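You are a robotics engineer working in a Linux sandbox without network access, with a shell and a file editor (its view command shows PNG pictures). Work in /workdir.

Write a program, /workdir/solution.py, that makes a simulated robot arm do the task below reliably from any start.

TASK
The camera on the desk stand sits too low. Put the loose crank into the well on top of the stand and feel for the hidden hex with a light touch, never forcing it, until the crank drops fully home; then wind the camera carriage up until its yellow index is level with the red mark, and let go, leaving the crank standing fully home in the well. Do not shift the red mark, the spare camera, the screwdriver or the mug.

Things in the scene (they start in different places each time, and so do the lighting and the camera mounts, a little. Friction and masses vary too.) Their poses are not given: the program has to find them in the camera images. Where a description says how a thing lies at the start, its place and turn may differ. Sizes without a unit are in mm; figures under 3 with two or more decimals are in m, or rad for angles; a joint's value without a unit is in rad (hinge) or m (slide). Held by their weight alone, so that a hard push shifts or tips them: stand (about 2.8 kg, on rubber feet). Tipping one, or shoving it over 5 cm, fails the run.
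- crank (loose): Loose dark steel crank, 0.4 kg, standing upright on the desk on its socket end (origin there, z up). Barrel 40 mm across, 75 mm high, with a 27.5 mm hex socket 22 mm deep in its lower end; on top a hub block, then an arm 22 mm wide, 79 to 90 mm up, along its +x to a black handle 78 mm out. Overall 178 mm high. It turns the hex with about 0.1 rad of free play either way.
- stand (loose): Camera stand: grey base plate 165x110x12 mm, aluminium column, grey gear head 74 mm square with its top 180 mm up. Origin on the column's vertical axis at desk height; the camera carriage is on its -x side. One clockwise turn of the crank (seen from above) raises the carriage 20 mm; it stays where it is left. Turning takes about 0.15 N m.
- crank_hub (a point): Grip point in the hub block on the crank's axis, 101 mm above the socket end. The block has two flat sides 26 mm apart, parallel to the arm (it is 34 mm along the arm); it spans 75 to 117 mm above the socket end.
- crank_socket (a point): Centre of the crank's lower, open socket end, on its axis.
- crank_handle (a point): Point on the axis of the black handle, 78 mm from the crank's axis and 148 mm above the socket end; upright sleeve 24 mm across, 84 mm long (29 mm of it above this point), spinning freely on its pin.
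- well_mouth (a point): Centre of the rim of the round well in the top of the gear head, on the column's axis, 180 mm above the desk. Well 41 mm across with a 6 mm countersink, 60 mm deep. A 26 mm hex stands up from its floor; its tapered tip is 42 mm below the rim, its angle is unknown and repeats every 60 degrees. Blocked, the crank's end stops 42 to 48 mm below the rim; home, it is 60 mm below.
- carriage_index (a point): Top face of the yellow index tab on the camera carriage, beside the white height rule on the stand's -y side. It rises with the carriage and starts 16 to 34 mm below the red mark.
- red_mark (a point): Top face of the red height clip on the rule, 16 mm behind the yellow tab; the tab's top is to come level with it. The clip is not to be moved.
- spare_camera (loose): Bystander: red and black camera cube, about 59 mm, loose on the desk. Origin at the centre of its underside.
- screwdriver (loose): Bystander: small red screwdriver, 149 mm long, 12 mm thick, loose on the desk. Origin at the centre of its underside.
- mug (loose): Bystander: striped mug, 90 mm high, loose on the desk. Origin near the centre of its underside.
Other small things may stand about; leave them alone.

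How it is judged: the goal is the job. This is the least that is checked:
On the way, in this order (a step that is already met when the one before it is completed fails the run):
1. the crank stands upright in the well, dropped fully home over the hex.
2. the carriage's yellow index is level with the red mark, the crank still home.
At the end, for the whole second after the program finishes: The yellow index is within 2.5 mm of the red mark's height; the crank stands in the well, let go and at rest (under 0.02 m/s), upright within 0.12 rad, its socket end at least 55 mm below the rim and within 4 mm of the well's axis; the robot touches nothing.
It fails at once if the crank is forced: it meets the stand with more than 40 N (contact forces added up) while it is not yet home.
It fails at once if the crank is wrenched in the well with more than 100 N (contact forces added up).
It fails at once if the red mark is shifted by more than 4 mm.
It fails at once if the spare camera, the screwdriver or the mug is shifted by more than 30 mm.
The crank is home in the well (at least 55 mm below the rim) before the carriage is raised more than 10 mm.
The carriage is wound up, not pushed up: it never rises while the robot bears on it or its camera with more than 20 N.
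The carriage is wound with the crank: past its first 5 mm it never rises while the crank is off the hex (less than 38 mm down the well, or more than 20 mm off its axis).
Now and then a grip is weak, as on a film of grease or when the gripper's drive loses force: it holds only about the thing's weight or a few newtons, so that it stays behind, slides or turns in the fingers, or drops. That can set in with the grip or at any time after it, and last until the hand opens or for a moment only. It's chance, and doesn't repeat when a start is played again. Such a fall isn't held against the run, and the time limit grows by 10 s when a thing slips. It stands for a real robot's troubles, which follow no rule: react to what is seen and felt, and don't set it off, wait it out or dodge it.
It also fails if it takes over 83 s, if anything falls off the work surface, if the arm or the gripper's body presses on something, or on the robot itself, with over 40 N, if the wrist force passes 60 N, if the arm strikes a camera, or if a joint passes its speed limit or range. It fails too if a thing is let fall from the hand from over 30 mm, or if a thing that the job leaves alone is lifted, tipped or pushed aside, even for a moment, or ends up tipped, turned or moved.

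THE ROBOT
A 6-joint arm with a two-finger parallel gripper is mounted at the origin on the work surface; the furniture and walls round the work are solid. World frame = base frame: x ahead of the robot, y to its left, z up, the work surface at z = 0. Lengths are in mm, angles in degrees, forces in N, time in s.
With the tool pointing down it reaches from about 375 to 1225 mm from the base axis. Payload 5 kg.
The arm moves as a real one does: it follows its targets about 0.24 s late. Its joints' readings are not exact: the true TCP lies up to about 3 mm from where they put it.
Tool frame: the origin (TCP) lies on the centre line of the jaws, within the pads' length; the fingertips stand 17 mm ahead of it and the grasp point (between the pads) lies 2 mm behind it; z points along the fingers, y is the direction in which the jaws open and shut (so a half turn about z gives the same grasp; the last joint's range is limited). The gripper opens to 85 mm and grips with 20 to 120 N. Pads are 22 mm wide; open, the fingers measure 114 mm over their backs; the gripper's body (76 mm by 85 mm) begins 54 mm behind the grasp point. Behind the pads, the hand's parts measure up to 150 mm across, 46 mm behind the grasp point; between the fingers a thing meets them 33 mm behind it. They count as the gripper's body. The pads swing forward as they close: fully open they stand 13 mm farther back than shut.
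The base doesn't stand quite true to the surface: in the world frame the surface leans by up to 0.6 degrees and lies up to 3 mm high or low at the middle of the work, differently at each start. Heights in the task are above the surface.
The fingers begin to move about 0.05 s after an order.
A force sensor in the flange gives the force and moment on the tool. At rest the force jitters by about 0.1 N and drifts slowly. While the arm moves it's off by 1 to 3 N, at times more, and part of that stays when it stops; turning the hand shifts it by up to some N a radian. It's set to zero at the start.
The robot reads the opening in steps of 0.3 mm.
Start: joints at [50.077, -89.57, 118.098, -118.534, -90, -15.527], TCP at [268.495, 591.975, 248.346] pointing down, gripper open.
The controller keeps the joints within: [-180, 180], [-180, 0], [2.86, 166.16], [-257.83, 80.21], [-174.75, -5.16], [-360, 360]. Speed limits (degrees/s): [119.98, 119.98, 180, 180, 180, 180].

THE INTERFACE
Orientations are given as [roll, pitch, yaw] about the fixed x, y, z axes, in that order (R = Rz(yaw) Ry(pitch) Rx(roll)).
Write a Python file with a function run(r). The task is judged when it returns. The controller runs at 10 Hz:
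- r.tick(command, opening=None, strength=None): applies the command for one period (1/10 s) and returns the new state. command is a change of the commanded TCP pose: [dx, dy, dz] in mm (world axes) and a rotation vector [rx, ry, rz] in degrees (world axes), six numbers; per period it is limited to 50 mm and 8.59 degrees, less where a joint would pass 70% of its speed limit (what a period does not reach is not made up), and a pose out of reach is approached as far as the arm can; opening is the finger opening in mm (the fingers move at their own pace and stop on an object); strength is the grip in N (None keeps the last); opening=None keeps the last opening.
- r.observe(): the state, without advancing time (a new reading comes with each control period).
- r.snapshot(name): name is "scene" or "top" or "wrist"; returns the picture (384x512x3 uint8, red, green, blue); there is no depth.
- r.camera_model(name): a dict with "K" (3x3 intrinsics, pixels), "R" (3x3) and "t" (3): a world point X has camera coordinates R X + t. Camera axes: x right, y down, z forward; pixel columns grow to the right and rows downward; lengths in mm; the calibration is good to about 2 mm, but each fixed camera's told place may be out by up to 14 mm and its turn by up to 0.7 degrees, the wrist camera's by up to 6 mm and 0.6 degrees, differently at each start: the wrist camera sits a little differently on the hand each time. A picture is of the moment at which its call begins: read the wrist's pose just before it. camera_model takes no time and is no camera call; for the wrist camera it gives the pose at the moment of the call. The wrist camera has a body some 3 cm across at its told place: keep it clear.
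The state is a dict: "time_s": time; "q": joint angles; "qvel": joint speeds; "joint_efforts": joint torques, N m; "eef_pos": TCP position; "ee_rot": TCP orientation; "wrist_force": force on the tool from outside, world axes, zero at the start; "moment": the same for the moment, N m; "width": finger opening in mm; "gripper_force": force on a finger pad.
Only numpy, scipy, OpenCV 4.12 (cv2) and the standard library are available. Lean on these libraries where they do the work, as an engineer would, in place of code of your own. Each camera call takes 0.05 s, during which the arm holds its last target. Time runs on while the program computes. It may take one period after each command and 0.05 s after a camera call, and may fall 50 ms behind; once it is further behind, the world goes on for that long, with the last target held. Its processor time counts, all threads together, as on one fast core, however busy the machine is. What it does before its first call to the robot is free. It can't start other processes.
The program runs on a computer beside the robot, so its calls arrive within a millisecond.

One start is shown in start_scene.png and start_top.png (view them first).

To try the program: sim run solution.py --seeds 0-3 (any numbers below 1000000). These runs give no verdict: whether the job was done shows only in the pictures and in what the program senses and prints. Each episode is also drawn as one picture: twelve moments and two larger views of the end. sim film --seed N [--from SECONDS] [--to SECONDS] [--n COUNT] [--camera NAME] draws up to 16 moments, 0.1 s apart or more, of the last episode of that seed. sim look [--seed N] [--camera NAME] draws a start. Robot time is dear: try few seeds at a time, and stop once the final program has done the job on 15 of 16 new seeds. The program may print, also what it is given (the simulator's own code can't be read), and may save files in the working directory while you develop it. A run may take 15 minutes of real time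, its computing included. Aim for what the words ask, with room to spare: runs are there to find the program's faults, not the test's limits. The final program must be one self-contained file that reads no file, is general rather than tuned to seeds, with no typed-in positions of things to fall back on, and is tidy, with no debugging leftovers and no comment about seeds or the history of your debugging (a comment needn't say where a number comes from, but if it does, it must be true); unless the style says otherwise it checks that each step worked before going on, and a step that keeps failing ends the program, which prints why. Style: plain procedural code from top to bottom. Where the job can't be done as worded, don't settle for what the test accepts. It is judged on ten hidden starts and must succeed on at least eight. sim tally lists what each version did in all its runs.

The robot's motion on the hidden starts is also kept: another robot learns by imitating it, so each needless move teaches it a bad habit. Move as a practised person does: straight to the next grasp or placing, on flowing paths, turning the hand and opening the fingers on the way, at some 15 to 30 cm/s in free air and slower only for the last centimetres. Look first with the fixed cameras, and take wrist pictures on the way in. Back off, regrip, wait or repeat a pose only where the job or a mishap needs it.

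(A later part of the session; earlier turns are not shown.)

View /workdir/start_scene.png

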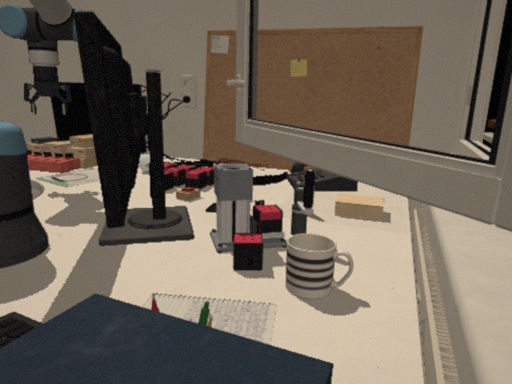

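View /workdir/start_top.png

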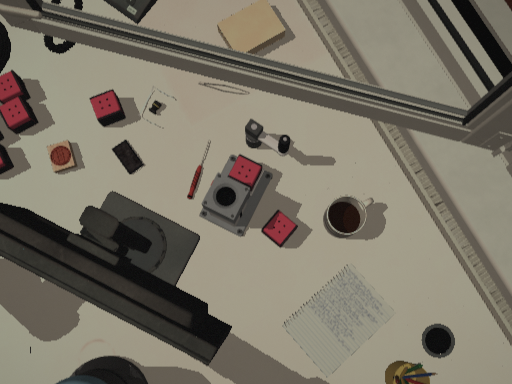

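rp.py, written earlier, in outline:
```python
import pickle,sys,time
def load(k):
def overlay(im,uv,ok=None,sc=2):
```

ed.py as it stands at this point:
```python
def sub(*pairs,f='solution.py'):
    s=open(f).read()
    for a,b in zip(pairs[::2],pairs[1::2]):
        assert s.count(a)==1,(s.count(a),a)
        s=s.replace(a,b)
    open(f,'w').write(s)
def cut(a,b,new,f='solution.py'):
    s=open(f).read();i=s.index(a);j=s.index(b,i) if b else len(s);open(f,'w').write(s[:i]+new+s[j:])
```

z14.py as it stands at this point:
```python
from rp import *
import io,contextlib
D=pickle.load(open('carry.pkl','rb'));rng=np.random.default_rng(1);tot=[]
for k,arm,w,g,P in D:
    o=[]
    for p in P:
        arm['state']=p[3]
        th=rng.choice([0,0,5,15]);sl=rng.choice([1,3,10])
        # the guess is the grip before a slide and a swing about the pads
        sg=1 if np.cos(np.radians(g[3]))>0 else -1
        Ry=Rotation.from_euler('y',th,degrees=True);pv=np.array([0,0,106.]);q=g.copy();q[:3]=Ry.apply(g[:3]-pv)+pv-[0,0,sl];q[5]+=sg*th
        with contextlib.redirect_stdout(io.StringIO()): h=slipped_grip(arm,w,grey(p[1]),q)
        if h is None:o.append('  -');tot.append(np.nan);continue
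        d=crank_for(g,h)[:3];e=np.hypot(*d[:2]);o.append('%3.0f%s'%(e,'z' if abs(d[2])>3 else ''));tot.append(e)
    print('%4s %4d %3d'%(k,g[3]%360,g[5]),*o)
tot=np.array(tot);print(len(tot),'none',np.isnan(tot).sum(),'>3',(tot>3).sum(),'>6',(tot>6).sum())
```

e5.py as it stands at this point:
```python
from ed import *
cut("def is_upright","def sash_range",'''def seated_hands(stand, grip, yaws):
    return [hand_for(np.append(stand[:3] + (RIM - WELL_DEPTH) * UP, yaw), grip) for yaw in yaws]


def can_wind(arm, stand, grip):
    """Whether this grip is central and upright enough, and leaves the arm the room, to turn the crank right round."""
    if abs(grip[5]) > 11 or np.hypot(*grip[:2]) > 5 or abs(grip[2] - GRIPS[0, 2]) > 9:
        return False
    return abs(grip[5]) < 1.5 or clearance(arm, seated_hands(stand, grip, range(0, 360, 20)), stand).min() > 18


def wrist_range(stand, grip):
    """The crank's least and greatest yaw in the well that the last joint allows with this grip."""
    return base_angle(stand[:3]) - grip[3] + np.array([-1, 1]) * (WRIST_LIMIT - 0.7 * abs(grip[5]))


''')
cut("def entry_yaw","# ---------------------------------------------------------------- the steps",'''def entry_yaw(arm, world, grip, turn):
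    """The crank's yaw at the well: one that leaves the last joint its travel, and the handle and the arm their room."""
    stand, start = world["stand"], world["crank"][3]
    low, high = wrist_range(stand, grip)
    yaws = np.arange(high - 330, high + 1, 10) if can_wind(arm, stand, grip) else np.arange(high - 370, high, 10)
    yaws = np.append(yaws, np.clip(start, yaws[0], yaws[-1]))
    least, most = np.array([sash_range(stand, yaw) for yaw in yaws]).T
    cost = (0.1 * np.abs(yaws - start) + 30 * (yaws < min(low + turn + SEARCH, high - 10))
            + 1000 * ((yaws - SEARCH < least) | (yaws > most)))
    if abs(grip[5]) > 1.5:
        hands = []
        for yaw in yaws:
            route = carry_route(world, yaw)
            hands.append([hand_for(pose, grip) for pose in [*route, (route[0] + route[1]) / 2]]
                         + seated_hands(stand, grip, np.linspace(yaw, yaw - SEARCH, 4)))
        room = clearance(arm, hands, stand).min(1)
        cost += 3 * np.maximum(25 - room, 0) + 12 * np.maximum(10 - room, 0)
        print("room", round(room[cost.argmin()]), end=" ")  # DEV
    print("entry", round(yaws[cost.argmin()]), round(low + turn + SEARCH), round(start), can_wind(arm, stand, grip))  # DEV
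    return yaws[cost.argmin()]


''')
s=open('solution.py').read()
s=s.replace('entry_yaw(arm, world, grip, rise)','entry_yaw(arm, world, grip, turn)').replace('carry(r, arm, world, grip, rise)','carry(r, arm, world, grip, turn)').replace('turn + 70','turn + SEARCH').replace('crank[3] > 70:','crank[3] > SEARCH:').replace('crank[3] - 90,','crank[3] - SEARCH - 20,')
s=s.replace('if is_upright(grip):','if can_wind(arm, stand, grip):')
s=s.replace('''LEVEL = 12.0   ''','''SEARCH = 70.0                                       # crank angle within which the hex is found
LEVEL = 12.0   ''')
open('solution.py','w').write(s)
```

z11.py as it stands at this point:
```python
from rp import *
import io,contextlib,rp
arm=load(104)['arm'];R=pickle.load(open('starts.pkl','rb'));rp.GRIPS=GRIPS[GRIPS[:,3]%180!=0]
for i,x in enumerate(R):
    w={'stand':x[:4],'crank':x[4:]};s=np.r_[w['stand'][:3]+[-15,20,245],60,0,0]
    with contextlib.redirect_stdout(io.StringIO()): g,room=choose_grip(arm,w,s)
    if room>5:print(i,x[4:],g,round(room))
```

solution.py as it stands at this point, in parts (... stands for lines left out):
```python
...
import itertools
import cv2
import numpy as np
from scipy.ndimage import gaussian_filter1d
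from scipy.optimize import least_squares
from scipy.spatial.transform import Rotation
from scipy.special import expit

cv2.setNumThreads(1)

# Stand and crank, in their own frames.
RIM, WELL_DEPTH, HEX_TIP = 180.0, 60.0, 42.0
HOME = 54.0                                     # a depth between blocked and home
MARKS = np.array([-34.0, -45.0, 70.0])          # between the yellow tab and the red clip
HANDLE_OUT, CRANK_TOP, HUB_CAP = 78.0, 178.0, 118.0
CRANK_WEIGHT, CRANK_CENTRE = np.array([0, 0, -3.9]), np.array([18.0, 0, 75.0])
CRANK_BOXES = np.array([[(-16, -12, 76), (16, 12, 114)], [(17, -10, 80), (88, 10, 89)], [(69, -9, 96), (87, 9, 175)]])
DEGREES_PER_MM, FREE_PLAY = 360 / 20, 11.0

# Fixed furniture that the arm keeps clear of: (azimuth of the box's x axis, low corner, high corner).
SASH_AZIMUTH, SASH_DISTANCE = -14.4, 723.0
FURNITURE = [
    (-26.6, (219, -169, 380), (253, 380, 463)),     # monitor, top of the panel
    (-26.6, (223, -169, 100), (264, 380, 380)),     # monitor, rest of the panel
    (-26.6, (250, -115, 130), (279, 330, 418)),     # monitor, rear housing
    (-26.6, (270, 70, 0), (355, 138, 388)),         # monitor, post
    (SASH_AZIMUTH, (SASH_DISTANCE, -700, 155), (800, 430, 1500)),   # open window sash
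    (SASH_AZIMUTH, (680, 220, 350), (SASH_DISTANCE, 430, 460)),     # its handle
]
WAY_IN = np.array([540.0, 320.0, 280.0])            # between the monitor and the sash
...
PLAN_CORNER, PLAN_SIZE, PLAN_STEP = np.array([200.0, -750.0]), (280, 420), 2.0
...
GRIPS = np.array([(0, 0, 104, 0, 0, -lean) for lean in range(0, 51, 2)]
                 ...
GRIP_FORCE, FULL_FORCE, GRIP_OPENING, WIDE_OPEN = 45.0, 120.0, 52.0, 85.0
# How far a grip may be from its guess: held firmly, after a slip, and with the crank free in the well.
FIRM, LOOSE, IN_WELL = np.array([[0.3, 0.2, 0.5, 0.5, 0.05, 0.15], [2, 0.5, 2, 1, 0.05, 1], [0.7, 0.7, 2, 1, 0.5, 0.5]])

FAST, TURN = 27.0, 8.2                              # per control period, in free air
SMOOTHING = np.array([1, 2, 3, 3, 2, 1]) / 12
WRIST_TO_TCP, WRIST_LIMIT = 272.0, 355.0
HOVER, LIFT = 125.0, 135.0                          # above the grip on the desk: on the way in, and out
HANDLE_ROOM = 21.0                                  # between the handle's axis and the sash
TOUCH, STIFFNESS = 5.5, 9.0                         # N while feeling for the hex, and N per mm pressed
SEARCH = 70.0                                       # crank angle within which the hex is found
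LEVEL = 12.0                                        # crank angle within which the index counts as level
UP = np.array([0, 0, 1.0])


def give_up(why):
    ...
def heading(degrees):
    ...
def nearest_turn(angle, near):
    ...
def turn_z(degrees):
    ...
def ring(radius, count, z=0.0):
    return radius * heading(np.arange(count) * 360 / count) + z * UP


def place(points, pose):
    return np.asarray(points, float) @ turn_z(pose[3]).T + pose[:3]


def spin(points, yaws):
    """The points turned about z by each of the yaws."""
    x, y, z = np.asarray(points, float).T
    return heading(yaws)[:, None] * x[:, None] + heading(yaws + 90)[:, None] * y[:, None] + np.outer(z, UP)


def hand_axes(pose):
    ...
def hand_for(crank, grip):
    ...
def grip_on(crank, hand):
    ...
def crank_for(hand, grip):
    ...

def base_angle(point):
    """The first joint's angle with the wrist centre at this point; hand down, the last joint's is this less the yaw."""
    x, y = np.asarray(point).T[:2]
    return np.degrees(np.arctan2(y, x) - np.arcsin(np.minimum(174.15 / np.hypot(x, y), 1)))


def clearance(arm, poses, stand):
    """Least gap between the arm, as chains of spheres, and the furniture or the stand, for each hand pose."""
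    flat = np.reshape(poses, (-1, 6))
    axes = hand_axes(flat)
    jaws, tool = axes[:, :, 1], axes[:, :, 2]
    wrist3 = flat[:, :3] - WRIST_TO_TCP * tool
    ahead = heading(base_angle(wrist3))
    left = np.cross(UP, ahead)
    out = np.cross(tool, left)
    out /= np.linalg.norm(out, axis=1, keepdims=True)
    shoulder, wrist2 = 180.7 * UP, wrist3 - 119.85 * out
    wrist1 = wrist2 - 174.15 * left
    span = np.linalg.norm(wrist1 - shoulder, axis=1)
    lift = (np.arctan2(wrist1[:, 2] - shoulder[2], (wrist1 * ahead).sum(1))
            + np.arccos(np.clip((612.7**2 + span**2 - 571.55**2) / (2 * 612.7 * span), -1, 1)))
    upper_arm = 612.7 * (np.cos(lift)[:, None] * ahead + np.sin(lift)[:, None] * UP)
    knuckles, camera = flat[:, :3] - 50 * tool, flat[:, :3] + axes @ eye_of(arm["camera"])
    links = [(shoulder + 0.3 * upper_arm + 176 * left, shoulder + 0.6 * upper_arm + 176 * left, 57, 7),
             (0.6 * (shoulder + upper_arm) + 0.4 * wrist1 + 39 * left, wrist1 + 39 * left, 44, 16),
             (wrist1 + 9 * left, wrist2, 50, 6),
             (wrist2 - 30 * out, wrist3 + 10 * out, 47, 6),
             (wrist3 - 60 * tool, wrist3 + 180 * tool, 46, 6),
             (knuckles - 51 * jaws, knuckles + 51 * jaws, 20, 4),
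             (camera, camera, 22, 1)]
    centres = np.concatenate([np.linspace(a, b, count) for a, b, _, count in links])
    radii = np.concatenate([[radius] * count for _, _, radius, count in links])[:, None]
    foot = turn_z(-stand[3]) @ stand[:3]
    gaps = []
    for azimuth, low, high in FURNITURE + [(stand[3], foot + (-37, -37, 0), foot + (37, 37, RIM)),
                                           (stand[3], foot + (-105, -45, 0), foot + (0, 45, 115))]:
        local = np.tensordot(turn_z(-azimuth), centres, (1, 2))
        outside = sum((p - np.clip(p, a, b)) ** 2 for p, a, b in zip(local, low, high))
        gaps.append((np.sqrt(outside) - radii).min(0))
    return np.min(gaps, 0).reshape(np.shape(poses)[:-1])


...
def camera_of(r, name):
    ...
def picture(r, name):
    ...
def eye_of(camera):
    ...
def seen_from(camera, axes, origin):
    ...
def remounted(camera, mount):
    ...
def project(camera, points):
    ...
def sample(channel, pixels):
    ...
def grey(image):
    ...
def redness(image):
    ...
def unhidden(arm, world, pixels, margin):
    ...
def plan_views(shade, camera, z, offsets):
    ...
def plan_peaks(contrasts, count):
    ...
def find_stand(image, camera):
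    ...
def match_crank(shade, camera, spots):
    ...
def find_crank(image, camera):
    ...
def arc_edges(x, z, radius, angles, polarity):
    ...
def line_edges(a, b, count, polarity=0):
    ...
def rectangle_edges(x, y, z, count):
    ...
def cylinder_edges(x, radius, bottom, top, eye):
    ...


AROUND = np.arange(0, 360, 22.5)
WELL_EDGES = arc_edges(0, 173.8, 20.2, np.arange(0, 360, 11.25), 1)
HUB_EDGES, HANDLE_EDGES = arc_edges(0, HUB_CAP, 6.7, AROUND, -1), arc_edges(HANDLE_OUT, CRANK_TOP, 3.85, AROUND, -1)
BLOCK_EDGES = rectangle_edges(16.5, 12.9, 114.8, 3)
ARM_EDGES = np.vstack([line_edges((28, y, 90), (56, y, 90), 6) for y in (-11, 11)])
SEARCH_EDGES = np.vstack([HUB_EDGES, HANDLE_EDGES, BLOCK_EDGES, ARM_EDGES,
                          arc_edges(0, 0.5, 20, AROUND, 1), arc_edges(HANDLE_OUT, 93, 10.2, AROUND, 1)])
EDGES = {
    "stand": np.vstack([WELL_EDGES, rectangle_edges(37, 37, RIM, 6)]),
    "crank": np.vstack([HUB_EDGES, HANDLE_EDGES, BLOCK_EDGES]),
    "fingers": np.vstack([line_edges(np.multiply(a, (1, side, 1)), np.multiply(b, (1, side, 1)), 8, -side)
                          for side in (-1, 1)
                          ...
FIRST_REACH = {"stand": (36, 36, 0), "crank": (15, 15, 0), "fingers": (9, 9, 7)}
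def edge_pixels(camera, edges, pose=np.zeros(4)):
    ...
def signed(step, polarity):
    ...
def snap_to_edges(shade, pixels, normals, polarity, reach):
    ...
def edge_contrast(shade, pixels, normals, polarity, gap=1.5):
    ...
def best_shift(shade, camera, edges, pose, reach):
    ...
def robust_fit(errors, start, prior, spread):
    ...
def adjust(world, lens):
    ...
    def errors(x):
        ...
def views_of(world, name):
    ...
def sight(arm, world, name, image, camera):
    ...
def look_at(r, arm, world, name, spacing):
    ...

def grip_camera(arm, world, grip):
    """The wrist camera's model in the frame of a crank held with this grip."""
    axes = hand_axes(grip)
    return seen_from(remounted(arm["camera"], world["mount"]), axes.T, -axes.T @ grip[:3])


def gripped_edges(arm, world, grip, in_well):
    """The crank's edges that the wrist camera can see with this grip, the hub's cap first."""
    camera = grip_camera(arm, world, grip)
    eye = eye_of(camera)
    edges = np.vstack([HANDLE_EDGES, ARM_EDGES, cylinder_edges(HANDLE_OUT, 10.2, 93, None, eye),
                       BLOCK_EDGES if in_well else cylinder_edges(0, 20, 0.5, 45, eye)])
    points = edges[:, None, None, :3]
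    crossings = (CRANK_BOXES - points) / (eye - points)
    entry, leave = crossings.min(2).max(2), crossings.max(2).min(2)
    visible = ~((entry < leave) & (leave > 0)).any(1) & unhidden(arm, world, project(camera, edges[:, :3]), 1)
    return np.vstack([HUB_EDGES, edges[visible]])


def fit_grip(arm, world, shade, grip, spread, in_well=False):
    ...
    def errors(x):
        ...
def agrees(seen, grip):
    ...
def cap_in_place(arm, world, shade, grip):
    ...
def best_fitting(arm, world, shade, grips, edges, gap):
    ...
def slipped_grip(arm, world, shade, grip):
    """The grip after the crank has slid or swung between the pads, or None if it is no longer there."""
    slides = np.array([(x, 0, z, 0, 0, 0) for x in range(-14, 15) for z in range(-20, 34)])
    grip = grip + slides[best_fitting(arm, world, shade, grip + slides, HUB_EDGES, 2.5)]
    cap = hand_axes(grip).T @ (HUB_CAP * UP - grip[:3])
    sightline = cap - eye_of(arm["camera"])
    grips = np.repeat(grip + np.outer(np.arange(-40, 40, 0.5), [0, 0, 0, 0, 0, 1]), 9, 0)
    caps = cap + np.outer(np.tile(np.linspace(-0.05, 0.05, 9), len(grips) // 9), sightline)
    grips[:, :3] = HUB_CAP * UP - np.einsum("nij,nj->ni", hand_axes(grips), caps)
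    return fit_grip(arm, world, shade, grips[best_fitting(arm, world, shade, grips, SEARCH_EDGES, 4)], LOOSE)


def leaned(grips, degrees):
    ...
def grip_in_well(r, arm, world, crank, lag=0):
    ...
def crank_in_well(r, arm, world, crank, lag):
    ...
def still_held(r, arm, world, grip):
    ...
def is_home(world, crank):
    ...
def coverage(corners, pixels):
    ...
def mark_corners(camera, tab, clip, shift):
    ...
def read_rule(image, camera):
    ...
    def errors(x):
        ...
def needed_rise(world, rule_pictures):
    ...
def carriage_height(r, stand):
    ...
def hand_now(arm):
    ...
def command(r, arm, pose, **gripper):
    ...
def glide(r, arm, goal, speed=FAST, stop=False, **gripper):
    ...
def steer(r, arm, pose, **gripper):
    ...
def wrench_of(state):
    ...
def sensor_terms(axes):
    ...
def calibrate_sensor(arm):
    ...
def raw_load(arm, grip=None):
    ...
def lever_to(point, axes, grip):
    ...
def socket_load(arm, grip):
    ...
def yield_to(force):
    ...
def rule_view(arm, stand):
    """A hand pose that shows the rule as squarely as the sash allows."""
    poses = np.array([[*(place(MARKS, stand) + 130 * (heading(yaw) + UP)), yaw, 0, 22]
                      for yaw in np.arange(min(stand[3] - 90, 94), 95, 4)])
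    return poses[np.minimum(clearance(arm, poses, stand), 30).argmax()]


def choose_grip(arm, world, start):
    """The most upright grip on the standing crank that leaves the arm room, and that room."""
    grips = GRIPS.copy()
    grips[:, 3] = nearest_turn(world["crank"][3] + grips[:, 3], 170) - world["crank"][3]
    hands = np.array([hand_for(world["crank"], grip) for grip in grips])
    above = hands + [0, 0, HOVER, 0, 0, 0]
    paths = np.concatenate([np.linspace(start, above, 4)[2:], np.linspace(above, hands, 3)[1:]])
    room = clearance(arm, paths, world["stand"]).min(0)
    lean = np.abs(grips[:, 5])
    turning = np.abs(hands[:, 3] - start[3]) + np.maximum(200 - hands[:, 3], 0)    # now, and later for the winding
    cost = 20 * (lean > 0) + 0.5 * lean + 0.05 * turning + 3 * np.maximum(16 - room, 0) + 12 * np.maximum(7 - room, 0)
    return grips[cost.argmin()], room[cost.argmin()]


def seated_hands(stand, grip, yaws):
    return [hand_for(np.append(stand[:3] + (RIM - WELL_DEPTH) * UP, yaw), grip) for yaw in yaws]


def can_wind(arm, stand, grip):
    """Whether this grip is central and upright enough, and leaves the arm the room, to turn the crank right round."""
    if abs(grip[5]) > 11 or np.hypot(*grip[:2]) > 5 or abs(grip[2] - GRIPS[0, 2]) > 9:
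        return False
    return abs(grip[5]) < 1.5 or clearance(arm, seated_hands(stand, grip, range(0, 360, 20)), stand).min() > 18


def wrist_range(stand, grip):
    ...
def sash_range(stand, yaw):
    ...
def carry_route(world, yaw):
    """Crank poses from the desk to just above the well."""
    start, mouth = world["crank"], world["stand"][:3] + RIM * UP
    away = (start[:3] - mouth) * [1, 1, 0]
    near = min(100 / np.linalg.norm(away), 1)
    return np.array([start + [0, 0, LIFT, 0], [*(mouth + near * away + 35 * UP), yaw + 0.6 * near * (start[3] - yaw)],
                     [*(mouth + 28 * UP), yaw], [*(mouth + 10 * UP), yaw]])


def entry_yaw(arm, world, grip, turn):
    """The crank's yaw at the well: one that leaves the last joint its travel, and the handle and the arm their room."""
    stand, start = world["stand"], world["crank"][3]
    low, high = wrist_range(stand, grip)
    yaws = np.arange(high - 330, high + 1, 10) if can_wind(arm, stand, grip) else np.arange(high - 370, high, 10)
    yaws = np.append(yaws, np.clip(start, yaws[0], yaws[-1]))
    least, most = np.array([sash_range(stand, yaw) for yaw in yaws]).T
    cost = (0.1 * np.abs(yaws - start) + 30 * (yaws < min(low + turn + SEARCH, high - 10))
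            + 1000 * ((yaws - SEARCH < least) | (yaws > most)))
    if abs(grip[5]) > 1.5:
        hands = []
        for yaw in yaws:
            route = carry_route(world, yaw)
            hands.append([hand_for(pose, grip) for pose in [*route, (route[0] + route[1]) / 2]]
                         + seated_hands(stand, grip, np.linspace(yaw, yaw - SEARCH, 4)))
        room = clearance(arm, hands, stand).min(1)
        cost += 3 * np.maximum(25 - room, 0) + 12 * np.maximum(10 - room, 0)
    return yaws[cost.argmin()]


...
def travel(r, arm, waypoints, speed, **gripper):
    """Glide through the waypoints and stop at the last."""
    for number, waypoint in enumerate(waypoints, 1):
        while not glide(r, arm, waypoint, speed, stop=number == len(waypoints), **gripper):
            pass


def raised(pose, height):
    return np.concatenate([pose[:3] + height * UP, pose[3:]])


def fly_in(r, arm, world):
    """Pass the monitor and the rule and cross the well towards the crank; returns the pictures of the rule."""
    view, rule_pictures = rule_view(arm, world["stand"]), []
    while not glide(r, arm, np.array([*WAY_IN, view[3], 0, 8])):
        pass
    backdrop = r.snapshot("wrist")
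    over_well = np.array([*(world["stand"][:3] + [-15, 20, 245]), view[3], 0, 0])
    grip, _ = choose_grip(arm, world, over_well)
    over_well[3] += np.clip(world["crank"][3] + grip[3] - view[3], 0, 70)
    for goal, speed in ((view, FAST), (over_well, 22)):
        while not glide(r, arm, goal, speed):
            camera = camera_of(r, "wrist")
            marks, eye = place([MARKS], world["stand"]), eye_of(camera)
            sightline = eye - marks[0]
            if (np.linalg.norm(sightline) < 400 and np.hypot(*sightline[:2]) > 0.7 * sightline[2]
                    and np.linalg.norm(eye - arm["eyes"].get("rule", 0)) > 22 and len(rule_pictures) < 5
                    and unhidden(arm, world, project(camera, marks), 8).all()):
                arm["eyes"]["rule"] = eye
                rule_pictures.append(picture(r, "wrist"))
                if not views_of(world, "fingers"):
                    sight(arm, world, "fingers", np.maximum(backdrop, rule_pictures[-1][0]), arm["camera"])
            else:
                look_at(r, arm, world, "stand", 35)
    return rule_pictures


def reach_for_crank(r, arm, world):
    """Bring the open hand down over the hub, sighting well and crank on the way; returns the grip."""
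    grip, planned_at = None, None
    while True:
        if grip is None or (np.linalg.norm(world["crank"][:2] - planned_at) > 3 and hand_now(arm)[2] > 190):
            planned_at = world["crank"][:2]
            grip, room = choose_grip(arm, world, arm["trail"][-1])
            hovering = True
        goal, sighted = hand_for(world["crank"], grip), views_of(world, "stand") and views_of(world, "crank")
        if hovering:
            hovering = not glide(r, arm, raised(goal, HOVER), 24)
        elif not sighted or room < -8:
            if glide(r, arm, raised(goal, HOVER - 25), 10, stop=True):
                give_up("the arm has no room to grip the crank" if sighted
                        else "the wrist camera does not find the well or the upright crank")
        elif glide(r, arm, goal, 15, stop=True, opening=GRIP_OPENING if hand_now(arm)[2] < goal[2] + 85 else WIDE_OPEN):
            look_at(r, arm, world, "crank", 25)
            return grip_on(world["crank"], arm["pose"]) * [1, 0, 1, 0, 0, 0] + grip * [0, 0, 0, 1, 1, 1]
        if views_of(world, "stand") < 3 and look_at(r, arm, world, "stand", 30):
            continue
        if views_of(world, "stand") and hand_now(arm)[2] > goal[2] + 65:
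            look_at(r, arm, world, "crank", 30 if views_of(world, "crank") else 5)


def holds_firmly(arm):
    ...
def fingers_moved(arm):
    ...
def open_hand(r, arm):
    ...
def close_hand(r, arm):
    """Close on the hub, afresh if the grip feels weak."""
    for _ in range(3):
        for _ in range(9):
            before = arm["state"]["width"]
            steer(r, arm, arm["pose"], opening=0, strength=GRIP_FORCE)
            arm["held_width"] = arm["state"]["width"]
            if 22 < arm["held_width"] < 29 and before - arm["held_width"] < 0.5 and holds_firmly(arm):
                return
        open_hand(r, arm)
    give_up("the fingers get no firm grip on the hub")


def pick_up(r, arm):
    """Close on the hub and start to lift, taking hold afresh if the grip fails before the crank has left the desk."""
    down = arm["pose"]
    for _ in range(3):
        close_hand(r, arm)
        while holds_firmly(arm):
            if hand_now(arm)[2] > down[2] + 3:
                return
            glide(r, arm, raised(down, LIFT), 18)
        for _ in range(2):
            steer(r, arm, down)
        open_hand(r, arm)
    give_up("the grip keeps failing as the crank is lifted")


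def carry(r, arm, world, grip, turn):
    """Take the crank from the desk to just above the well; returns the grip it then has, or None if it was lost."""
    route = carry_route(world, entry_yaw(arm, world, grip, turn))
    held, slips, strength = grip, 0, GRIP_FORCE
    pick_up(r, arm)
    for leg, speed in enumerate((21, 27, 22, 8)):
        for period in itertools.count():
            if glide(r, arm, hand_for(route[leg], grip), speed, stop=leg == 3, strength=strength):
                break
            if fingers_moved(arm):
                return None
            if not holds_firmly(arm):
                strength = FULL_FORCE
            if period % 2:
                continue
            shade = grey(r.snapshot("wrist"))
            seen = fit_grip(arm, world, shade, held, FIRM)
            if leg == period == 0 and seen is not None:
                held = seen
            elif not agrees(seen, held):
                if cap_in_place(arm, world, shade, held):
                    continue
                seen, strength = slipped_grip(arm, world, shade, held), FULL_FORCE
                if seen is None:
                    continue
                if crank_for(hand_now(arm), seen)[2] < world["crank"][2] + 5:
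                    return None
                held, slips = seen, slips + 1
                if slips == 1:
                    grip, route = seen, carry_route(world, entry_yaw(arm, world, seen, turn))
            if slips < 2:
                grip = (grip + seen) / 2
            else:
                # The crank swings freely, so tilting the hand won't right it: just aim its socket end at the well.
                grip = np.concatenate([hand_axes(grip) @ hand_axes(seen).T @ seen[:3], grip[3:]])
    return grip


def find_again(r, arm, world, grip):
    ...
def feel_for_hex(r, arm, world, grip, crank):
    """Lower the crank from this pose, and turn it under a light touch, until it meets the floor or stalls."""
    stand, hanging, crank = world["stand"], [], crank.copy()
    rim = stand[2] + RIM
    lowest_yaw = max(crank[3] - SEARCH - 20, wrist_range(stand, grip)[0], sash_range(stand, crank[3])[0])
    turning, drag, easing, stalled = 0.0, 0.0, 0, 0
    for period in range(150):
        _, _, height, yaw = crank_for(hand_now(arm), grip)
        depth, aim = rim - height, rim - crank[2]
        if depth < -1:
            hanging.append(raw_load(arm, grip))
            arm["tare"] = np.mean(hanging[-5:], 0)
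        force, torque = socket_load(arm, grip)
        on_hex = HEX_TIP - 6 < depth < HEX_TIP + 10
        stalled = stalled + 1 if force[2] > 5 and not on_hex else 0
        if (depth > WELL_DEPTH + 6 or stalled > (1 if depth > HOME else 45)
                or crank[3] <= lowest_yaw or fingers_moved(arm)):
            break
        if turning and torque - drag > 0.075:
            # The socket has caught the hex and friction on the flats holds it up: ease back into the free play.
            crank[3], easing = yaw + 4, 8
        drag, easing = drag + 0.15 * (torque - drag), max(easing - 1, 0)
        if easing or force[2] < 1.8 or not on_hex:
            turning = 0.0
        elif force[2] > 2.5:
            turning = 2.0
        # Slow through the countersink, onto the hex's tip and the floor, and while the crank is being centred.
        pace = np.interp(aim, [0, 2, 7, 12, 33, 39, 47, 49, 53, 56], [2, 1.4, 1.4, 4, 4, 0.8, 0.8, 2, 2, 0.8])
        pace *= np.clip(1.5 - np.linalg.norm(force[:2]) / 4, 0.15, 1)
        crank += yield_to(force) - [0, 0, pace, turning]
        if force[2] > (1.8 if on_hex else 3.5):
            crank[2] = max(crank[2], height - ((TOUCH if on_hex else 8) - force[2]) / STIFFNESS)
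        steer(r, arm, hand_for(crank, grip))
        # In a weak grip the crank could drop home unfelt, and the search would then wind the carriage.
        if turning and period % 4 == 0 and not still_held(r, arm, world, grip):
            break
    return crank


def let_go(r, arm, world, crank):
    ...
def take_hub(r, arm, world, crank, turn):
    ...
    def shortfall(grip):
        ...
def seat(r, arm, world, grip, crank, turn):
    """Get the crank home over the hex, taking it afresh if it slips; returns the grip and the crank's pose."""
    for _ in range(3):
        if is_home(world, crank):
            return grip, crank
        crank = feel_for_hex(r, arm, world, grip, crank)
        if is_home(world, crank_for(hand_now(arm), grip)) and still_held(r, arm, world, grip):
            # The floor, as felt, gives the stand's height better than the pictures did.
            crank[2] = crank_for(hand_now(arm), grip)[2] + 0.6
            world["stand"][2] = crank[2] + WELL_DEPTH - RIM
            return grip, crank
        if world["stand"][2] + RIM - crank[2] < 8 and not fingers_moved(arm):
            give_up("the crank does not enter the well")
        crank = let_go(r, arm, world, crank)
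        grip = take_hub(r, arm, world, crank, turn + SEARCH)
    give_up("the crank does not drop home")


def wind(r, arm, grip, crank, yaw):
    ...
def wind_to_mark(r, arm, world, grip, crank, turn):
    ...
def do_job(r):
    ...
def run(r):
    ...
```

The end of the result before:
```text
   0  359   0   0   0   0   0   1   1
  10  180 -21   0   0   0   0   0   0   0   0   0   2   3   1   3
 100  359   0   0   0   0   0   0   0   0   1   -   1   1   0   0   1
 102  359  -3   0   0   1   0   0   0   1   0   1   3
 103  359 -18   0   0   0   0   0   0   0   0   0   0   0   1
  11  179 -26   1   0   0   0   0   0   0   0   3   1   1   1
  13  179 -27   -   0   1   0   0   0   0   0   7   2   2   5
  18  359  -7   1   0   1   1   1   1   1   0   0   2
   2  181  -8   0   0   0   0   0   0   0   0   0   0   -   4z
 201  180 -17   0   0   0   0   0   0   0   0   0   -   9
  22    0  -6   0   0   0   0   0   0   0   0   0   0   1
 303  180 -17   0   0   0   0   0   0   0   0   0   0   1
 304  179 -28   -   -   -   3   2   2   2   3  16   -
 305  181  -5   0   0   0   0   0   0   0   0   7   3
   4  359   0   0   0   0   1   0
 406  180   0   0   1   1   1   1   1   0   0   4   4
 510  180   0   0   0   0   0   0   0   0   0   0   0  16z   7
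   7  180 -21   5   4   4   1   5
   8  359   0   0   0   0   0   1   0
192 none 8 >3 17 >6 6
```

```bash
cd /workdir && cat > z15.py <<'E'
from rp import *
D=[d for d in pickle.load(open('carry.pkl','rb')) if 90<d[3][3]%360<270]
for pol in(-1,1):
  rs=np.arange(17,22.5,.25);zs=np.arange(54,76,.5);T=np.zeros((len(rs),len(zs)))
  for k,arm,w,g,P in D:
    c=grip_camera(arm,w,g);sh=np.mean([grey(p[1]) for p in P[-3:]],0)
    for i,r_ in enumerate(rs):
      for j,z in enumerate(zs):
        e=arc_edges(0,z,r_,180+np.linspace(-25,25,8),pol);px,nm=edge_pixels(c,e);T[i,j]+=edge_contrast(sh,px[None],nm,e[:,6],.8).mean()/len(D)
  for i in np.argsort(-T.ravel())[:5]: a,b=np.unravel_index(i,T.shape);print(pol,rs[a],zs[b],T[a,b].round(3))
E
python z15.py; grep -n "SEARCH_EDGES" -A1 devsol.py
```

```text
-1 20.5 60.5 0.248
-1 20.25 59.0 0.245
-1 20.5 60.0 0.245
-1 20.5 61.0 0.245
-1 20.25 59.5 0.245
1 19.25 65.5 0.4
1 19.25 66.0 0.4
1 19.25 66.5 0.396
1 19.0 64.5 0.393
1 19.0 65.0 0.392
313:SEARCH_EDGES = np.vstack([HUB_EDGES, HANDLE_EDGES, BLOCK_EDGES, ARM_EDGES,
314-                          arc_edges(0, 0.5, 20, AROUND, 1), arc_edges(HANDLE_OUT, 93, 10.2, AROUND, 1)])
--
502:    return fit_grip(arm, world, shade, grips[best_fitting(arm, world, shade, grips, SEARCH_EDGES, 4)], LOOSE)
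503-
```

```bash
cd /workdir && cat > z16.py <<'E'
import rp,io,contextlib,sys
from rp import *
src=open('z14.py').read().replace('from rp import *','')
A=180+np.linspace(-35,35,14)
OUT,INN=arc_edges(0,60.5,20.5,A,-1),arc_edges(0,66,19.25,A,1)
base=np.vstack([HUB_EDGES, HANDLE_EDGES, BLOCK_EDGES, ARM_EDGES,arc_edges(HANDLE_OUT, 93, 10.2, AROUND, 1)]);END=arc_edges(0, 0.5, 20, AROUND, 1)
ge=gripped_edges
def variant(search,extra,noend):
    rp.SEARCH_EDGES=search
    def g(arm,w,grip,iw):
        e=ge(arm,w,grip,iw);c=grip_camera(arm,w,grip)
        if eye_of(c)[0]>0:return e
        if noend: e=e[~((e[:,2]<1)&(e[:,6]==1))]
        return np.vstack([e]+[x[unhidden(arm,w,project(c,x[:,:3]),1)] for x in extra])
    rp.gripped_edges=g
    b=io.StringIO()
    with contextlib.redirect_stdout(b): exec(src,dict(vars(rp)))
    return b.getvalue()
V={'a':(np.vstack([base,END,OUT,INN]),[],0),'b':(np.vstack([base,OUT,INN]),[],0),'c':(np.vstack([base,OUT,INN]),[OUT,INN],0),'d':(np.vstack([base,END,OUT,INN]),[OUT,INN],0),'e':(np.vstack([base,OUT,INN]),[OUT,INN],1),'f':(np.vstack([base,OUT,INN,INN]),[OUT,INN,BLOCK_EDGES],0)}
for k,v in V.items():
    o=variant(*v).split('\n');print(k,o[-2])
    if k in sys.argv[1:]:print('\n'.join(o[:-2]))
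E
python z16.py c d
```

```text
a 192 none 19 >3 14 >6 3
b 192 none 28 >3 7 >6 2
c 192 none 23 >3 3 >6 0
   0  359   0   0   0   0   0   1   1
  10  180 -21   -   -   -   -   -   -   -   -   -   0   0   0   0
 100  359   0   0   0   0   0   0   0   0   1   -   1   1   0   0   1
 102  359  -3   0   0   1   0   0   1   1   0   1   3
 103  359 -18   0   0   0   0   0   0   0   0   0   0   0   0
  11  179 -26   0   0   0   0   0   0   0   0   -   -   0   0
  13  179 -27   0   1   1   1   1   1   1   1   0   0   0   -
  18  359  -7   1   0   1   1   1   1   0   0   0   2
   2  181  -8   0   0   0   0   0   0   0   0   0   0   0   0
 201  180 -17   0   0   0   0   0   0   0   0   0   0   0
  22    0  -6   0   0   0   0   0   0   0   0   0   0   1
 303  180 -17   1   0   -   -   1   -   -   -   1z   0   0z
 304  179 -28   2   2   2   3   3   3   2   -   -   -
 305  181  -5   0   0   0   0   0   0   0   0   0   0
   4  359   0   0   0   0   1   0
 406  180   0   0   0   0   0   0   0   0   0   0   1
 510  180   0   1   1   1   1   1   1   1   1   1   1   1   1
   7  180 -21   -   5   -   5   5
   8  359   0   0   0   0   0   1   0
d 192 none 15 >3 5 >6 0
   0  359   0   0   0   0   0   1   1
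  10  180 -21   -   -   -   -   -   -   -   -   -   0   0   0   0
 100  359   0   0   0   0   0   0   0   0   1   -   1   1   0   0   1
 102  359  -3   0   0   1   0   0   0   1   0   1   3
 103  359 -18   0   0   0   0   0   0   0   0   0   0   0   1
  11  179 -26   0   0   0   0   0   0   0   0   0   0   0   0
  13  179 -27   0   1   1   1   1   1   1   1   0   0   0   0
  18  359  -7   1   0   1   1   1   1   0   0   0   2
   2  181  -8   0   0   0   0   0   0   0   0   0   0   0   0
 201  180 -17   0   0   0   0   0   0   0   0   0   0   1z
  22    0  -6   0   0   0   0   0   0   0   0   0   0   1
 303  180 -17   1   0   0   0   1   -   -   1   1z   0   0z
 304  179 -28   2   2   2   2   3   3   3   -   -   -
 305  181  -5   0   0   0   0   0   0   0   0   0   1
   4  359   0   0   0   0   1   0
 406  180   0   0   0   0   0   0   0   0   0   0   2z
 510  180   0   1   1   1   1   1   1   1   1   1   1   1   2
   7  180 -21   5   5   5   4   5
   8  359   0   0   0   0   0   1   0
e 192 none 20 >3 6 >6 3
f 192 none 17 >3 5 >6 0
```

```bash
cd /workdir && sed -i "s/^V=.*/S_=np.vstack([base,END,OUT,INN]);V={'d':(S_,[OUT,INN],0),'i':(S_,[INN],0),'o':(S_,[OUT],0),'h':(S_,[OUT[::2],INN[::2]],0),'n':(S_,[],0)}/" z16.py && cat >> z14.py <<'E'
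tot=[]
for k,arm,w,g,P in D:
    for p in P:
        arm['state']=p[3]
        with contextlib.redirect_stdout(io.StringIO()): h=fit_grip(arm,w,grey(p[1]),g,FIRM)
        tot.append(np.nan if h is None else np.hypot(*crank_for(g,h)[:2]))
tot=np.array(tot);print('FIRM none',np.isnan(tot).sum(),np.nanpercentile(tot,[50,90,100]))
E
sed -i 's/print(k,o\[-2\])/print(k,o[-3],o[-2])/;s/o\[:-2\]/o[:-3]/' z16.py; python z16.py i h
```

```text
d 192 none 15 >3 5 >6 0 FIRM none 0 [0.14 0.69 3.31]
i 192 none 11 >3 9 >6 4 FIRM none 4 [0.18 0.61 3.48]
   0  359   0   0   0   0   0   1   1
  10  180 -21   9   -   -   -   -  11   -   -   -   0   0   0   0
 100  359   0   0   0   0   0   0   0   0   1   -   1   1   0   0   1
 102  359  -3   0   0   1   0   0   0   1   0   1   3
 103  359 -18   0   0   0   0   0   0   0   0   0   0   0   1
  11  179 -26   0   0   0   0   0   0   0   0   1   0   0   0
  13  179 -27   0   1   1   1   1   1   1   1   0   0   0   1
  18  359  -7   1   0   1   1   1   1   0   0   0   2
   2  181  -8   0   0   0   0   0   0   0   0   0   0   1   1
 201  180 -17   0   0   0   0   0   0   0   0   0   0   1z
  22    0  -6   0   0   0   0   0   0   0   0   0   0   1
 303  180 -17   0   0   0   0   0   -   -   0   0   0   0
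 304  179 -28   2   2   2   2   3   3   2   7  26z   -
 305  181  -5   0   0   0   0   0   0   0   0   2   1
   4  359   0   0   0   0   1   0
 406  180   0   0   0   0   0   0   0   0   0   0   3z
 510  180   0   1   1   1   1   0   1   1   1   1   1   2   3
   7  180 -21   5   5   5   5   5
   8  359   0   0   0   0   0   1   0
o 192 none 29 >3 6 >6 0 FIRM none 18 [0.21 0.4  1.49]
h 192 none 15 >3 5 >6 0 FIRM none 5 [0.14 0.49 2.92]
   0  359   0   0   0   0   0   1   1
  10  180 -21   -   -   -   -   -   -   -   -   -   0   0   0   0
 100  359   0   0   0   0   0   0   0   0   1   -   1   1   0   0   1
 102  359  -3   0   0   1   0   0   0   1   0   1   3
 103  359 -18   0   0   0   0   0   0   0   0   0   0   0   1
  11  179 -26   0   0   0   0   0   0   0   0   0   0   0   0
  13  179 -27   0   1   1   1   1   1   1   1   1   1   1   0
  18  359  -7   1   0   1   1   1   1   0   0   0   2
   2  181  -8   0   0   0   0   0   0   1   0   0   0   0   1
 201  180 -17   0   0   0   0   0   0   0   0   0   0   1z
  22    0  -6   0   0   0   0   0   0   0   0   0   0   1
 303  180 -17   1   0   0   0   1   -   -   1   1z   0   0
 304  179 -28   2   2   2   3   3   3   2   -   -   -
 305  181  -5   0   0   0   0   0   0   0   0   1   1
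   4  359   0   0   0   0   1   0
 406  180   0   0   0   0   0   0   0   0   0   0   2z
 510  180   0   1   0   0   0   0   0   0   0   0   0   1   2
   7  180 -21   5   5   5   4   5
   8  359   0   0   0   0   0   1   0
n 192 none 19 >3 14 >6 3 FIRM none 1 [0.11 0.45 1.06]
```

```bash
cd /workdir && cat > e12.py <<'E'
from ed import *
F=dict(f='devsol.py')
sub('''SEARCH_EDGES =''','''COLLAR_EDGES = np.vstack([arc_edges(0, z, radius, np.linspace(145, 215, 14), polarity)
                          for z, radius, polarity in ((60.5, 20.5, -1), (66, 19.25, 1))])
SEARCH_EDGES =''',
'''def gripped_edges(''','''def collar_edges(arm, world, grip):
    """The barrel's light collar, needed over the gear head, where the barrel's end is easily confused with the well."""
    socket = crank_for(hand_now(arm), grip)[:3] - world["stand"][:3]
    return COLLAR_EDGES if np.hypot(*socket[:2]) < 70 and socket[2] > RIM - 10 else COLLAR_EDGES[:0]


def gripped_edges(''',
'''    edges = np.vstack([HANDLE_EDGES, ARM_EDGES, cylinder_edges(HANDLE_OUT, 10.2, 93, None, eye),
                       BLOCK_EDGES if in_well else cylinder_edges(0, 20, 0.5, 45, eye)])
''','''    body = [BLOCK_EDGES] if in_well else [cylinder_edges(0, 20, 0.5, 45, eye), collar_edges(arm, world, grip)]
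    edges = np.vstack([HANDLE_EDGES, ARM_EDGES, cylinder_edges(HANDLE_OUT, 10.2, 93, None, eye), *body])
''',
'''    return fit_grip(arm, world, shade, grips[best_fitting(arm, world, shade, grips, SEARCH_EDGES, 4)], LOOSE)
''','''    best = best_fitting(arm, world, shade, grips, np.vstack([SEARCH_EDGES, collar_edges(arm, world, grip)]), 4)
    return fit_grip(arm, world, shade, grips[best], LOOSE)
''',**F)
E
python e12.py; python z14.py
```

```text
   0  359   0   0   0   0   0   1   1
  10  180 -21   0   0   0   0   0   0   0   0   0   2   0   0   0
 100  359   0   0   0   0   0   0   0   0   1   -   1   1   0   0   1
 102  359  -3   0   0   1   0   0   0   1   0   1   3
 103  359 -18   0   0   0   0   0   0   0   0   0   0   0   1
  11  179 -26   1   0   0   0   0   0   0   0   0   0   0   0
  13  179 -27   -   0   1   0   0   0   0   0   7   0   0   0
  18  359  -7   1   0   1   1   1   1   0   0   0   2
   2  181  -8   0   0   0   0   0   0   0   0   0   0   0   0
 201  180 -17   0   0   0   0   0   0   0   0   0   0   1z
  22    0  -6   0   0   0   0   0   0   0   0   0   0   1
 303  180 -17   0   0   0   0   0   0   0   1   1z   0   0z
 304  179 -28   -   -   -   3   2   2   -   -   -   -
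 305  181  -5   0   0   0   0   0   0   0   0   0   1
   4  359   0   0   0   0   1   0
 406  180   0   0   1   1   1   1   1   0   0   0   2z
 510  180   0   0   0   0   0   0   0   0   0   1   1   1   2
   7  180 -21   5   4   4   4   5
   8  359   0   0   0   0   0   1   0
192 none 9 >3 6 >6 1
FIRM none 0 [0.11 0.5  2.52]
```

```bash
cd /workdir && cat > z17.py <<'E'
from rp import *
import io,contextlib
for k,arm,w,g,P in pickle.load(open('carry.pkl','rb')):
    o=[]
    for p in P:
        arm['state']=p[3]
        with contextlib.redirect_stdout(io.StringIO()): h=fit_grip(arm,w,grey(p[1]),g,FIRM)
        o.append('-' if h is None else '%.1f%s'%(np.hypot(*crank_for(g,h)[:2]),'c' if len(collar_edges(arm,w,g)) else ''))
    if 90<g[3]%360<270:print(k,round(g[5]),*o)
E
python z17.py
```

```text
10 -22 0.1 0.1 0.1 0.0 0.0 0.0 0.0 0.1 0.1 0.1 0.1c 0.1c 0.1c
11 -26 0.2 0.0 0.0 0.0 0.0 0.0 0.0 0.0 0.2c 0.1c 0.1c 0.1c
13 -28 0.4 0.1 0.4 0.1 0.0 0.0 0.0 0.0 1.1 0.2c 0.1c 0.1c
2 -9 0.1 0.1 0.2 0.2 0.1 0.2 0.2 0.2 0.1c 0.2c 0.3c 0.3c
201 -18 0.0 0.0 0.0 0.0 0.0 0.1 0.0 0.1 0.1c 0.1c 0.0c
303 -17 0.0 0.0 0.0 0.1 0.1 0.2 0.2 0.2 0.1c 0.3c 0.2c
304 -28 0.0 0.0 0.0 0.0 0.0 0.0 0.9c 0.7c 0.7c 0.6c
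305 -6 0.1 0.1 0.1 0.1 0.1 0.1 0.2c 0.1c 0.1c 0.1c
406 0 0.2 0.2 0.2 0.2 0.2 0.4 0.1c 0.2c 0.1c 0.1c
510 0 0.1 0.1 0.1 0.1 0.1 0.1 0.1 0.1 0.5c 0.5c 0.8c 0.8c
7 -22 0.4 0.5 0.5 2.5c 2.4c
```

```bash
cd /workdir && cat > e13.py <<'E'
from ed import *
F=dict(f='devsol.py')
sub('''def clearance(arm, poses, stand):
    """Least gap between the arm, as chains of spheres, and the furniture or the stand, for each hand pose."""''',
'''def clearance(arm, poses, stand, opening=None):
    """Least gap between the arm, as chains of spheres, and the furniture or the stand, for each hand pose.

    The fingers count only if their opening is given.
    """''',
'''             (camera, camera, 22, 1)]
''','''             (camera, camera, 22, 1)]
    if opening is not None:
        links += [(flat[:, :3] + side * (opening / 2 + 4) * jaws + 4 * tool, knuckles + side * 51 * jaws, 16, 4)
                  for side in (-1, 1)]
''',**F)
cut("def choose_grip","def seated_hands",'''def choose_grip(arm, world, start):
    """The most upright grip on the standing crank that leaves the arm room, the way up from it, and that room."""
    grips = np.vstack([GRIPS, GRIPS])
    grips[:, 3] = nearest_turn(world["crank"][3] + grips[:, 3], 170) - world["crank"][3]
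    hands = np.array([hand_for(world["crank"], grip) for grip in grips])
    # The hand comes straight down or, if it has to get under the sash, along its fingers.
    tools, slanted = hand_axes(hands)[:, :, 2], np.arange(len(grips)) >= len(GRIPS)
    ways = np.where(slanted[:, None], tools / tools[:, 2:], UP)
    above = hands + HOVER * np.pad(ways, ((0, 0), (0, 3)))
    descent = np.linspace(above, hands, 6)
    high = clearance(arm, [*np.linspace(start, above, 4)[2:], *descent[1:3]], world["stand"], WIDE_OPEN)
    room = np.minimum(high.min(0), clearance(arm, descent[3:], world["stand"], GRIP_OPENING).min(0))
    lean = np.abs(grips[:, 5])
    turning = np.abs(hands[:, 3] - start[3]) + np.maximum(200 - hands[:, 3], 0)    # now, and later for the winding
    best = np.argmin(20 * (lean > 0) + 0.5 * lean + 25 * slanted + 0.05 * turning
                     + 3 * np.maximum(16 - room, 0) + 12 * np.maximum(7 - room, 0))
    print("grip", grips[best], ways[best], round(room[best]), hands[best])  # DEV
    return grips[best], ways[best], room[best]


''',**F)
cut("    if abs(grip[5]) > 1.5:\n        hands = []","    print(\"entry\"",'''    routes = np.array([carry_route(world, yaw) for yaw in yaws])
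    routes = np.concatenate([*np.linspace(routes[:, :2], routes[:, 1:3], 4), routes[:, 3:]], 1)
    hands = [[hand_for(pose, grip) for pose in route] + seated_hands(stand, grip, np.linspace(yaw, yaw - SEARCH, 4))
             for route, yaw in zip(routes, yaws)]
    handles = (routes[..., :3] + HANDLE_OUT * heading(routes[..., 3])) @ heading(SASH_AZIMUTH)
    room = np.minimum(clearance(arm, hands, stand).min(1), SASH_DISTANCE - handles.max(1) - 12)
    cost += 3 * np.maximum(25 - room, 0) + 12 * np.maximum(10 - room, 0)
    print("room", round(room[cost.argmin()]), end=" ")  # DEV
''',**F)
sub('''    return np.array([start + [0, 0, LIFT, 0], [*(mouth + near * away + 35 * UP), yaw + 0.6 * near * (start[3] - yaw)],
                     [*(mouth + 28 * UP), yaw], [*(mouth + 10 * UP), yaw]])''',
'''    return np.array([start, [*(mouth + near * away + 35 * UP), yaw + 0.6 * near * (start[3] - yaw)],
                     [*(mouth + 28 * UP), yaw], [*(mouth + 10 * UP), yaw]])''',
'''start, mouth = world["crank"], world["stand"][:3] + RIM * UP''','''start, mouth = raised(world["crank"], LIFT, world["way_up"]), world["stand"][:3] + RIM * UP''',
'''def raised(pose, height):
    return np.concatenate([pose[:3] + height * UP, pose[3:]])


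''','',
'''def spin(points''','''def raised(pose, height, way=UP):
    return np.concatenate([pose[:3] + height * way, pose[3:]])


def spin(points''',
'grip, _ = choose_grip(arm, world, over_well)','grip = choose_grip(arm, world, over_well)[0]',
'grip, room = choose_grip(arm, world, arm["trail"][-1])','grip, world["way_up"], room = choose_grip(arm, world, arm["trail"][-1])',
'''            hovering = True
        goal, sighted''','''            hovering = True
        if room < NO_ROOM:
            give_up("the arm has no room to grip the crank")
        goal, sighted''',
'raised(goal, HOVER), 24','raised(goal, HOVER, world["way_up"]), 24',
'''        elif not sighted or room < -8:
            if glide(r, arm, raised(goal, HOVER - 25), 10, stop=True):
                give_up("the arm has no room to grip the crank" if sighted
                        else "the wrist camera does not find the well or the upright crank")''',
'''        elif not sighted:
            if glide(r, arm, raised(goal, HOVER - 25, world["way_up"]), 10, stop=True):
                give_up("the wrist camera does not find the well or the upright crank")''',
'def pick_up(r, arm):','def pick_up(r, arm, world):','    pick_up(r, arm)\n','    pick_up(r, arm, world)\n','raised(down, LIFT), 18','raised(down, LIFT, world["way_up"]), 18',
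'''HANDLE_ROOM = 21.0  ''','''NO_ROOM = -10.0                                     # the arm's spheres are a little larger than the arm
HANDLE_ROOM = 21.0  ''',
'''                or crank[3] <= lowest_yaw or fingers_moved(arm)):''','''                or np.linalg.norm(force) > 18 > 18 + depth - MOUTH or crank[3] <= lowest_yaw or fingers_moved(arm)):'''.replace('> 18 > 18 + depth - MOUTH','> 18 and depth < MOUTH').replace('or np.linalg.norm(force) > 18 and depth < MOUTH','or (np.linalg.norm(force) > 18 and depth < MOUTH)'),
'''HOME = 54.0                                     # a depth between blocked and home
''','''MOUTH, HOME = 32.0, 54.0                        # depths short of the hex, and between blocked and home
''',
'''        if world["stand"][2] + RIM - crank[2] < 8 and not fingers_moved(arm):
            give_up("the crank does not enter the well")
''','''        if crank[2] > rim - MOUTH and not fingers_moved(arm):
            # Caught in the well's mouth: draw the crank out and look how it sits in the fingers.
            travel(r, arm, [raised(arm["pose"], rim + 25 - crank[2])], 10, strength=FULL_FORCE)
            if not fingers_moved(arm):
                grip = slipped_grip(arm, world, grey(r.snapshot("wrist")), grip)
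                if grip is None:
                    give_up("the crank does not enter the well, and is not to be seen in the hand")
                crank = np.array([*world["stand"][:2], rim + 12, crank[3]])
                travel(r, arm, [hand_for(crank, grip)], 8)
                continue
''',
'''    for _ in range(3):
        if is_home(world, crank):''','''    rim = world["stand"][2] + RIM
    for _ in range(4):
        if is_home(world, crank):''',
**F)
E
python e13.py; cat > z18.py <<'E'
from rp import *
import io,contextlib
arm=load(104)['arm'];R=pickle.load(open('starts.pkl','rb'))
R=np.vstack([R,[[505,-150,0,135,654,-333,0,186],[506,-102,0,140,609.4,-332,0,202],[510,-181,0,140,424,-243,0,301],[470,-254,0,119,364,-265,0,290],[486,-250,0,129,315,-319,0,306],[519,-150,0,130,370,-425,0,23],[432,-247,0,142,394,-407,0,42]]])
for i,x in enumerate(R):
    w={'stand':x[:4],'crank':x[4:]};s=np.r_[w['stand'][:3]+[-15,20,245],60,0,0];b=io.StringIO()
    with contextlib.redirect_stdout(b):
        t=time.process_time();g,w['way_up'],room=choose_grip(arm,w,s);t1=time.process_time();entry_yaw(arm,w,g,450);t2=time.process_time()
    print(i,x[[4,5,7]],g[[3,5]],w['way_up'],round(room),b.getvalue().split('\n')[1],'%.3f %.3f'%(t1-t,t2-t1))
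E
python z18.py
```

```text
0 [ 530.  -433.2  196. ] [0. 0.] [0. 0. 1.] 22 room 47 entry 196 133 196 True 0.006 0.007
1 [ 432. -480.   48.] [0. 0.] [0. 0. 1.] 18 room 54 entry 122 122 48 True 0.005 0.007
2 [ 450.  -340.8   10. ] [180.  -4.] [0. 0. 1.] 16 room 9 entry 102 -52 10 False 0.005 0.009
3 [ 342.  -398.8  106. ] [  0. -18.] [0. 0. 1.] 22 room 30 entry 280 145 106 False 0.005 0.008
4 [ 466.  -382.8  114. ] [0. 0.] [0. 0. 1.] 27 room 40 entry 122 122 114 True 0.005 0.007
5 [ 504.8 -310.   346. ] [-180.    0.] [0. 0. 1.] 30 room 62 entry 346 311 346 True 0.005 0.007
6 [ 456.8 -338.   346. ] [-180.   -4.] [0. 0. 1.] 23 room 60 entry 346 311 346 True 0.005 0.008
7 [ 460. -272.  256.] [-180.  -26.] [0. 0. 1.] 16 room 32 entry 303 330 256 False 0.005 0.007
8 [ 492.  -429.2  208. ] [0. 0.] [0. 0. 1.] 29 room 41 entry 208 130 208 True 0.005 0.007
9 [ 545.2 -394.    94. ] [0. 0.] [0. 0. 1.] 29 room 29 entry 136 136 94 True 0.005 0.007
10 [ 360.  -317.2  338. ] [-180.  -22.] [0. 0. 1.] 18 room 42 entry 338 328 338 False 0.005 0.008
11 [ 354.8 -272.   288. ] [-180.  -28.] [0. 0. 1.] -3 room 32 entry 318 317 288 False 0.005 0.007
12 [ 530. -454.   54.] [0. 0.] [0. 0. 1.] 15 room 29 entry 131 131 54 True 0.005 0.007
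13 [ 328.  -312.8  306. ] [-180.  -28.] [0. 0. 1.] 9 room 32 entry 301 320 306 False 0.005 0.008
14 [ 478.  -410.8  226. ] [0. 0.] [0. 0. 1.] 38 room 63 entry 226 124 226 True 0.005 0.007
15 [ 432. -436.   78.] [0. 0.] [0. 0. 1.] 23 room 69 entry 130 130 78 True 0.005 0.007
16 [ 506. -422.   86.] [0. 0.] [0. 0. 1.] 30 room 48 entry 135 135 86 True 0.005 0.007
17 [ 478.  -328.8  168. ] [0. 0.] [0. 0. 1.] 18 room 61 entry 168 132 168 True 0.005 0.007
18 [ 416.8 -372.   148. ] [ 0. -8.] [0. 0. 1.] 23 room 65 entry 148 128 148 True 0.005 0.008
19 [ 480.  -299.2  144. ] [0. 0.] [0. 0. 1.] 11 room 69 entry 144 136 144 True 0.005 0.007
20 [ 402.  -394.8   70. ] [  0. -18.] [0. 0. 1.] 17 room 36 entry 150 145 70 False 0.005 0.008
21 [ 494. -400.   40.] [180.   0.] [0. 0. 1.] 40 room 67 entry 40 -47 40 True 0.005 0.007
22 [ 470.8 -300.   216. ] [ 0. -6.] [0. 0. 1.] 16 room 65 entry 216 130 216 True 0.005 0.009
23 [ 510.8 -294.   328. ] [-180.    0.] [0. 0. 1.] 30 room 54 entry 328 316 328 True 0.005 0.007
24 [ 654. -333.  186.] [-180.  -14.] [0. 0. 1.] -22 room -22 entry 319 319 186 False 0.005 0.008
25 [ 609.4 -332.   202. ] [-180.  -18.] [-0.3  -0.12  1.  ] 8 room 43 entry 331 326 202 False 0.005 0.008
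26 [ 424. -243.  301.] [-180.  -22.] [0. 0. 1.] 1 room 25 entry 331 322 301 False 0.005 0.008
27 [ 364. -265.  290.] [-180.  -24.] [0. 0. 1.] -8 room 45 entry 321 314 290 False 0.005 0.008
28 [ 315. -319.  306.] [-180.  -28.] [0. 0. 1.] 5 room 16 entry 320 319 306 False 0.005 0.007
29 [ 370. -425.   23.] [180. -18.] [0. 0. 1.] 16 room 41 entry 23 -37 23 False 0.005 0.008
30 [ 394. -407.   42.] [  0. -28.] [0. 0. 1.] 15 room 31 entry 135 134 42 False 0.005 0.008
```

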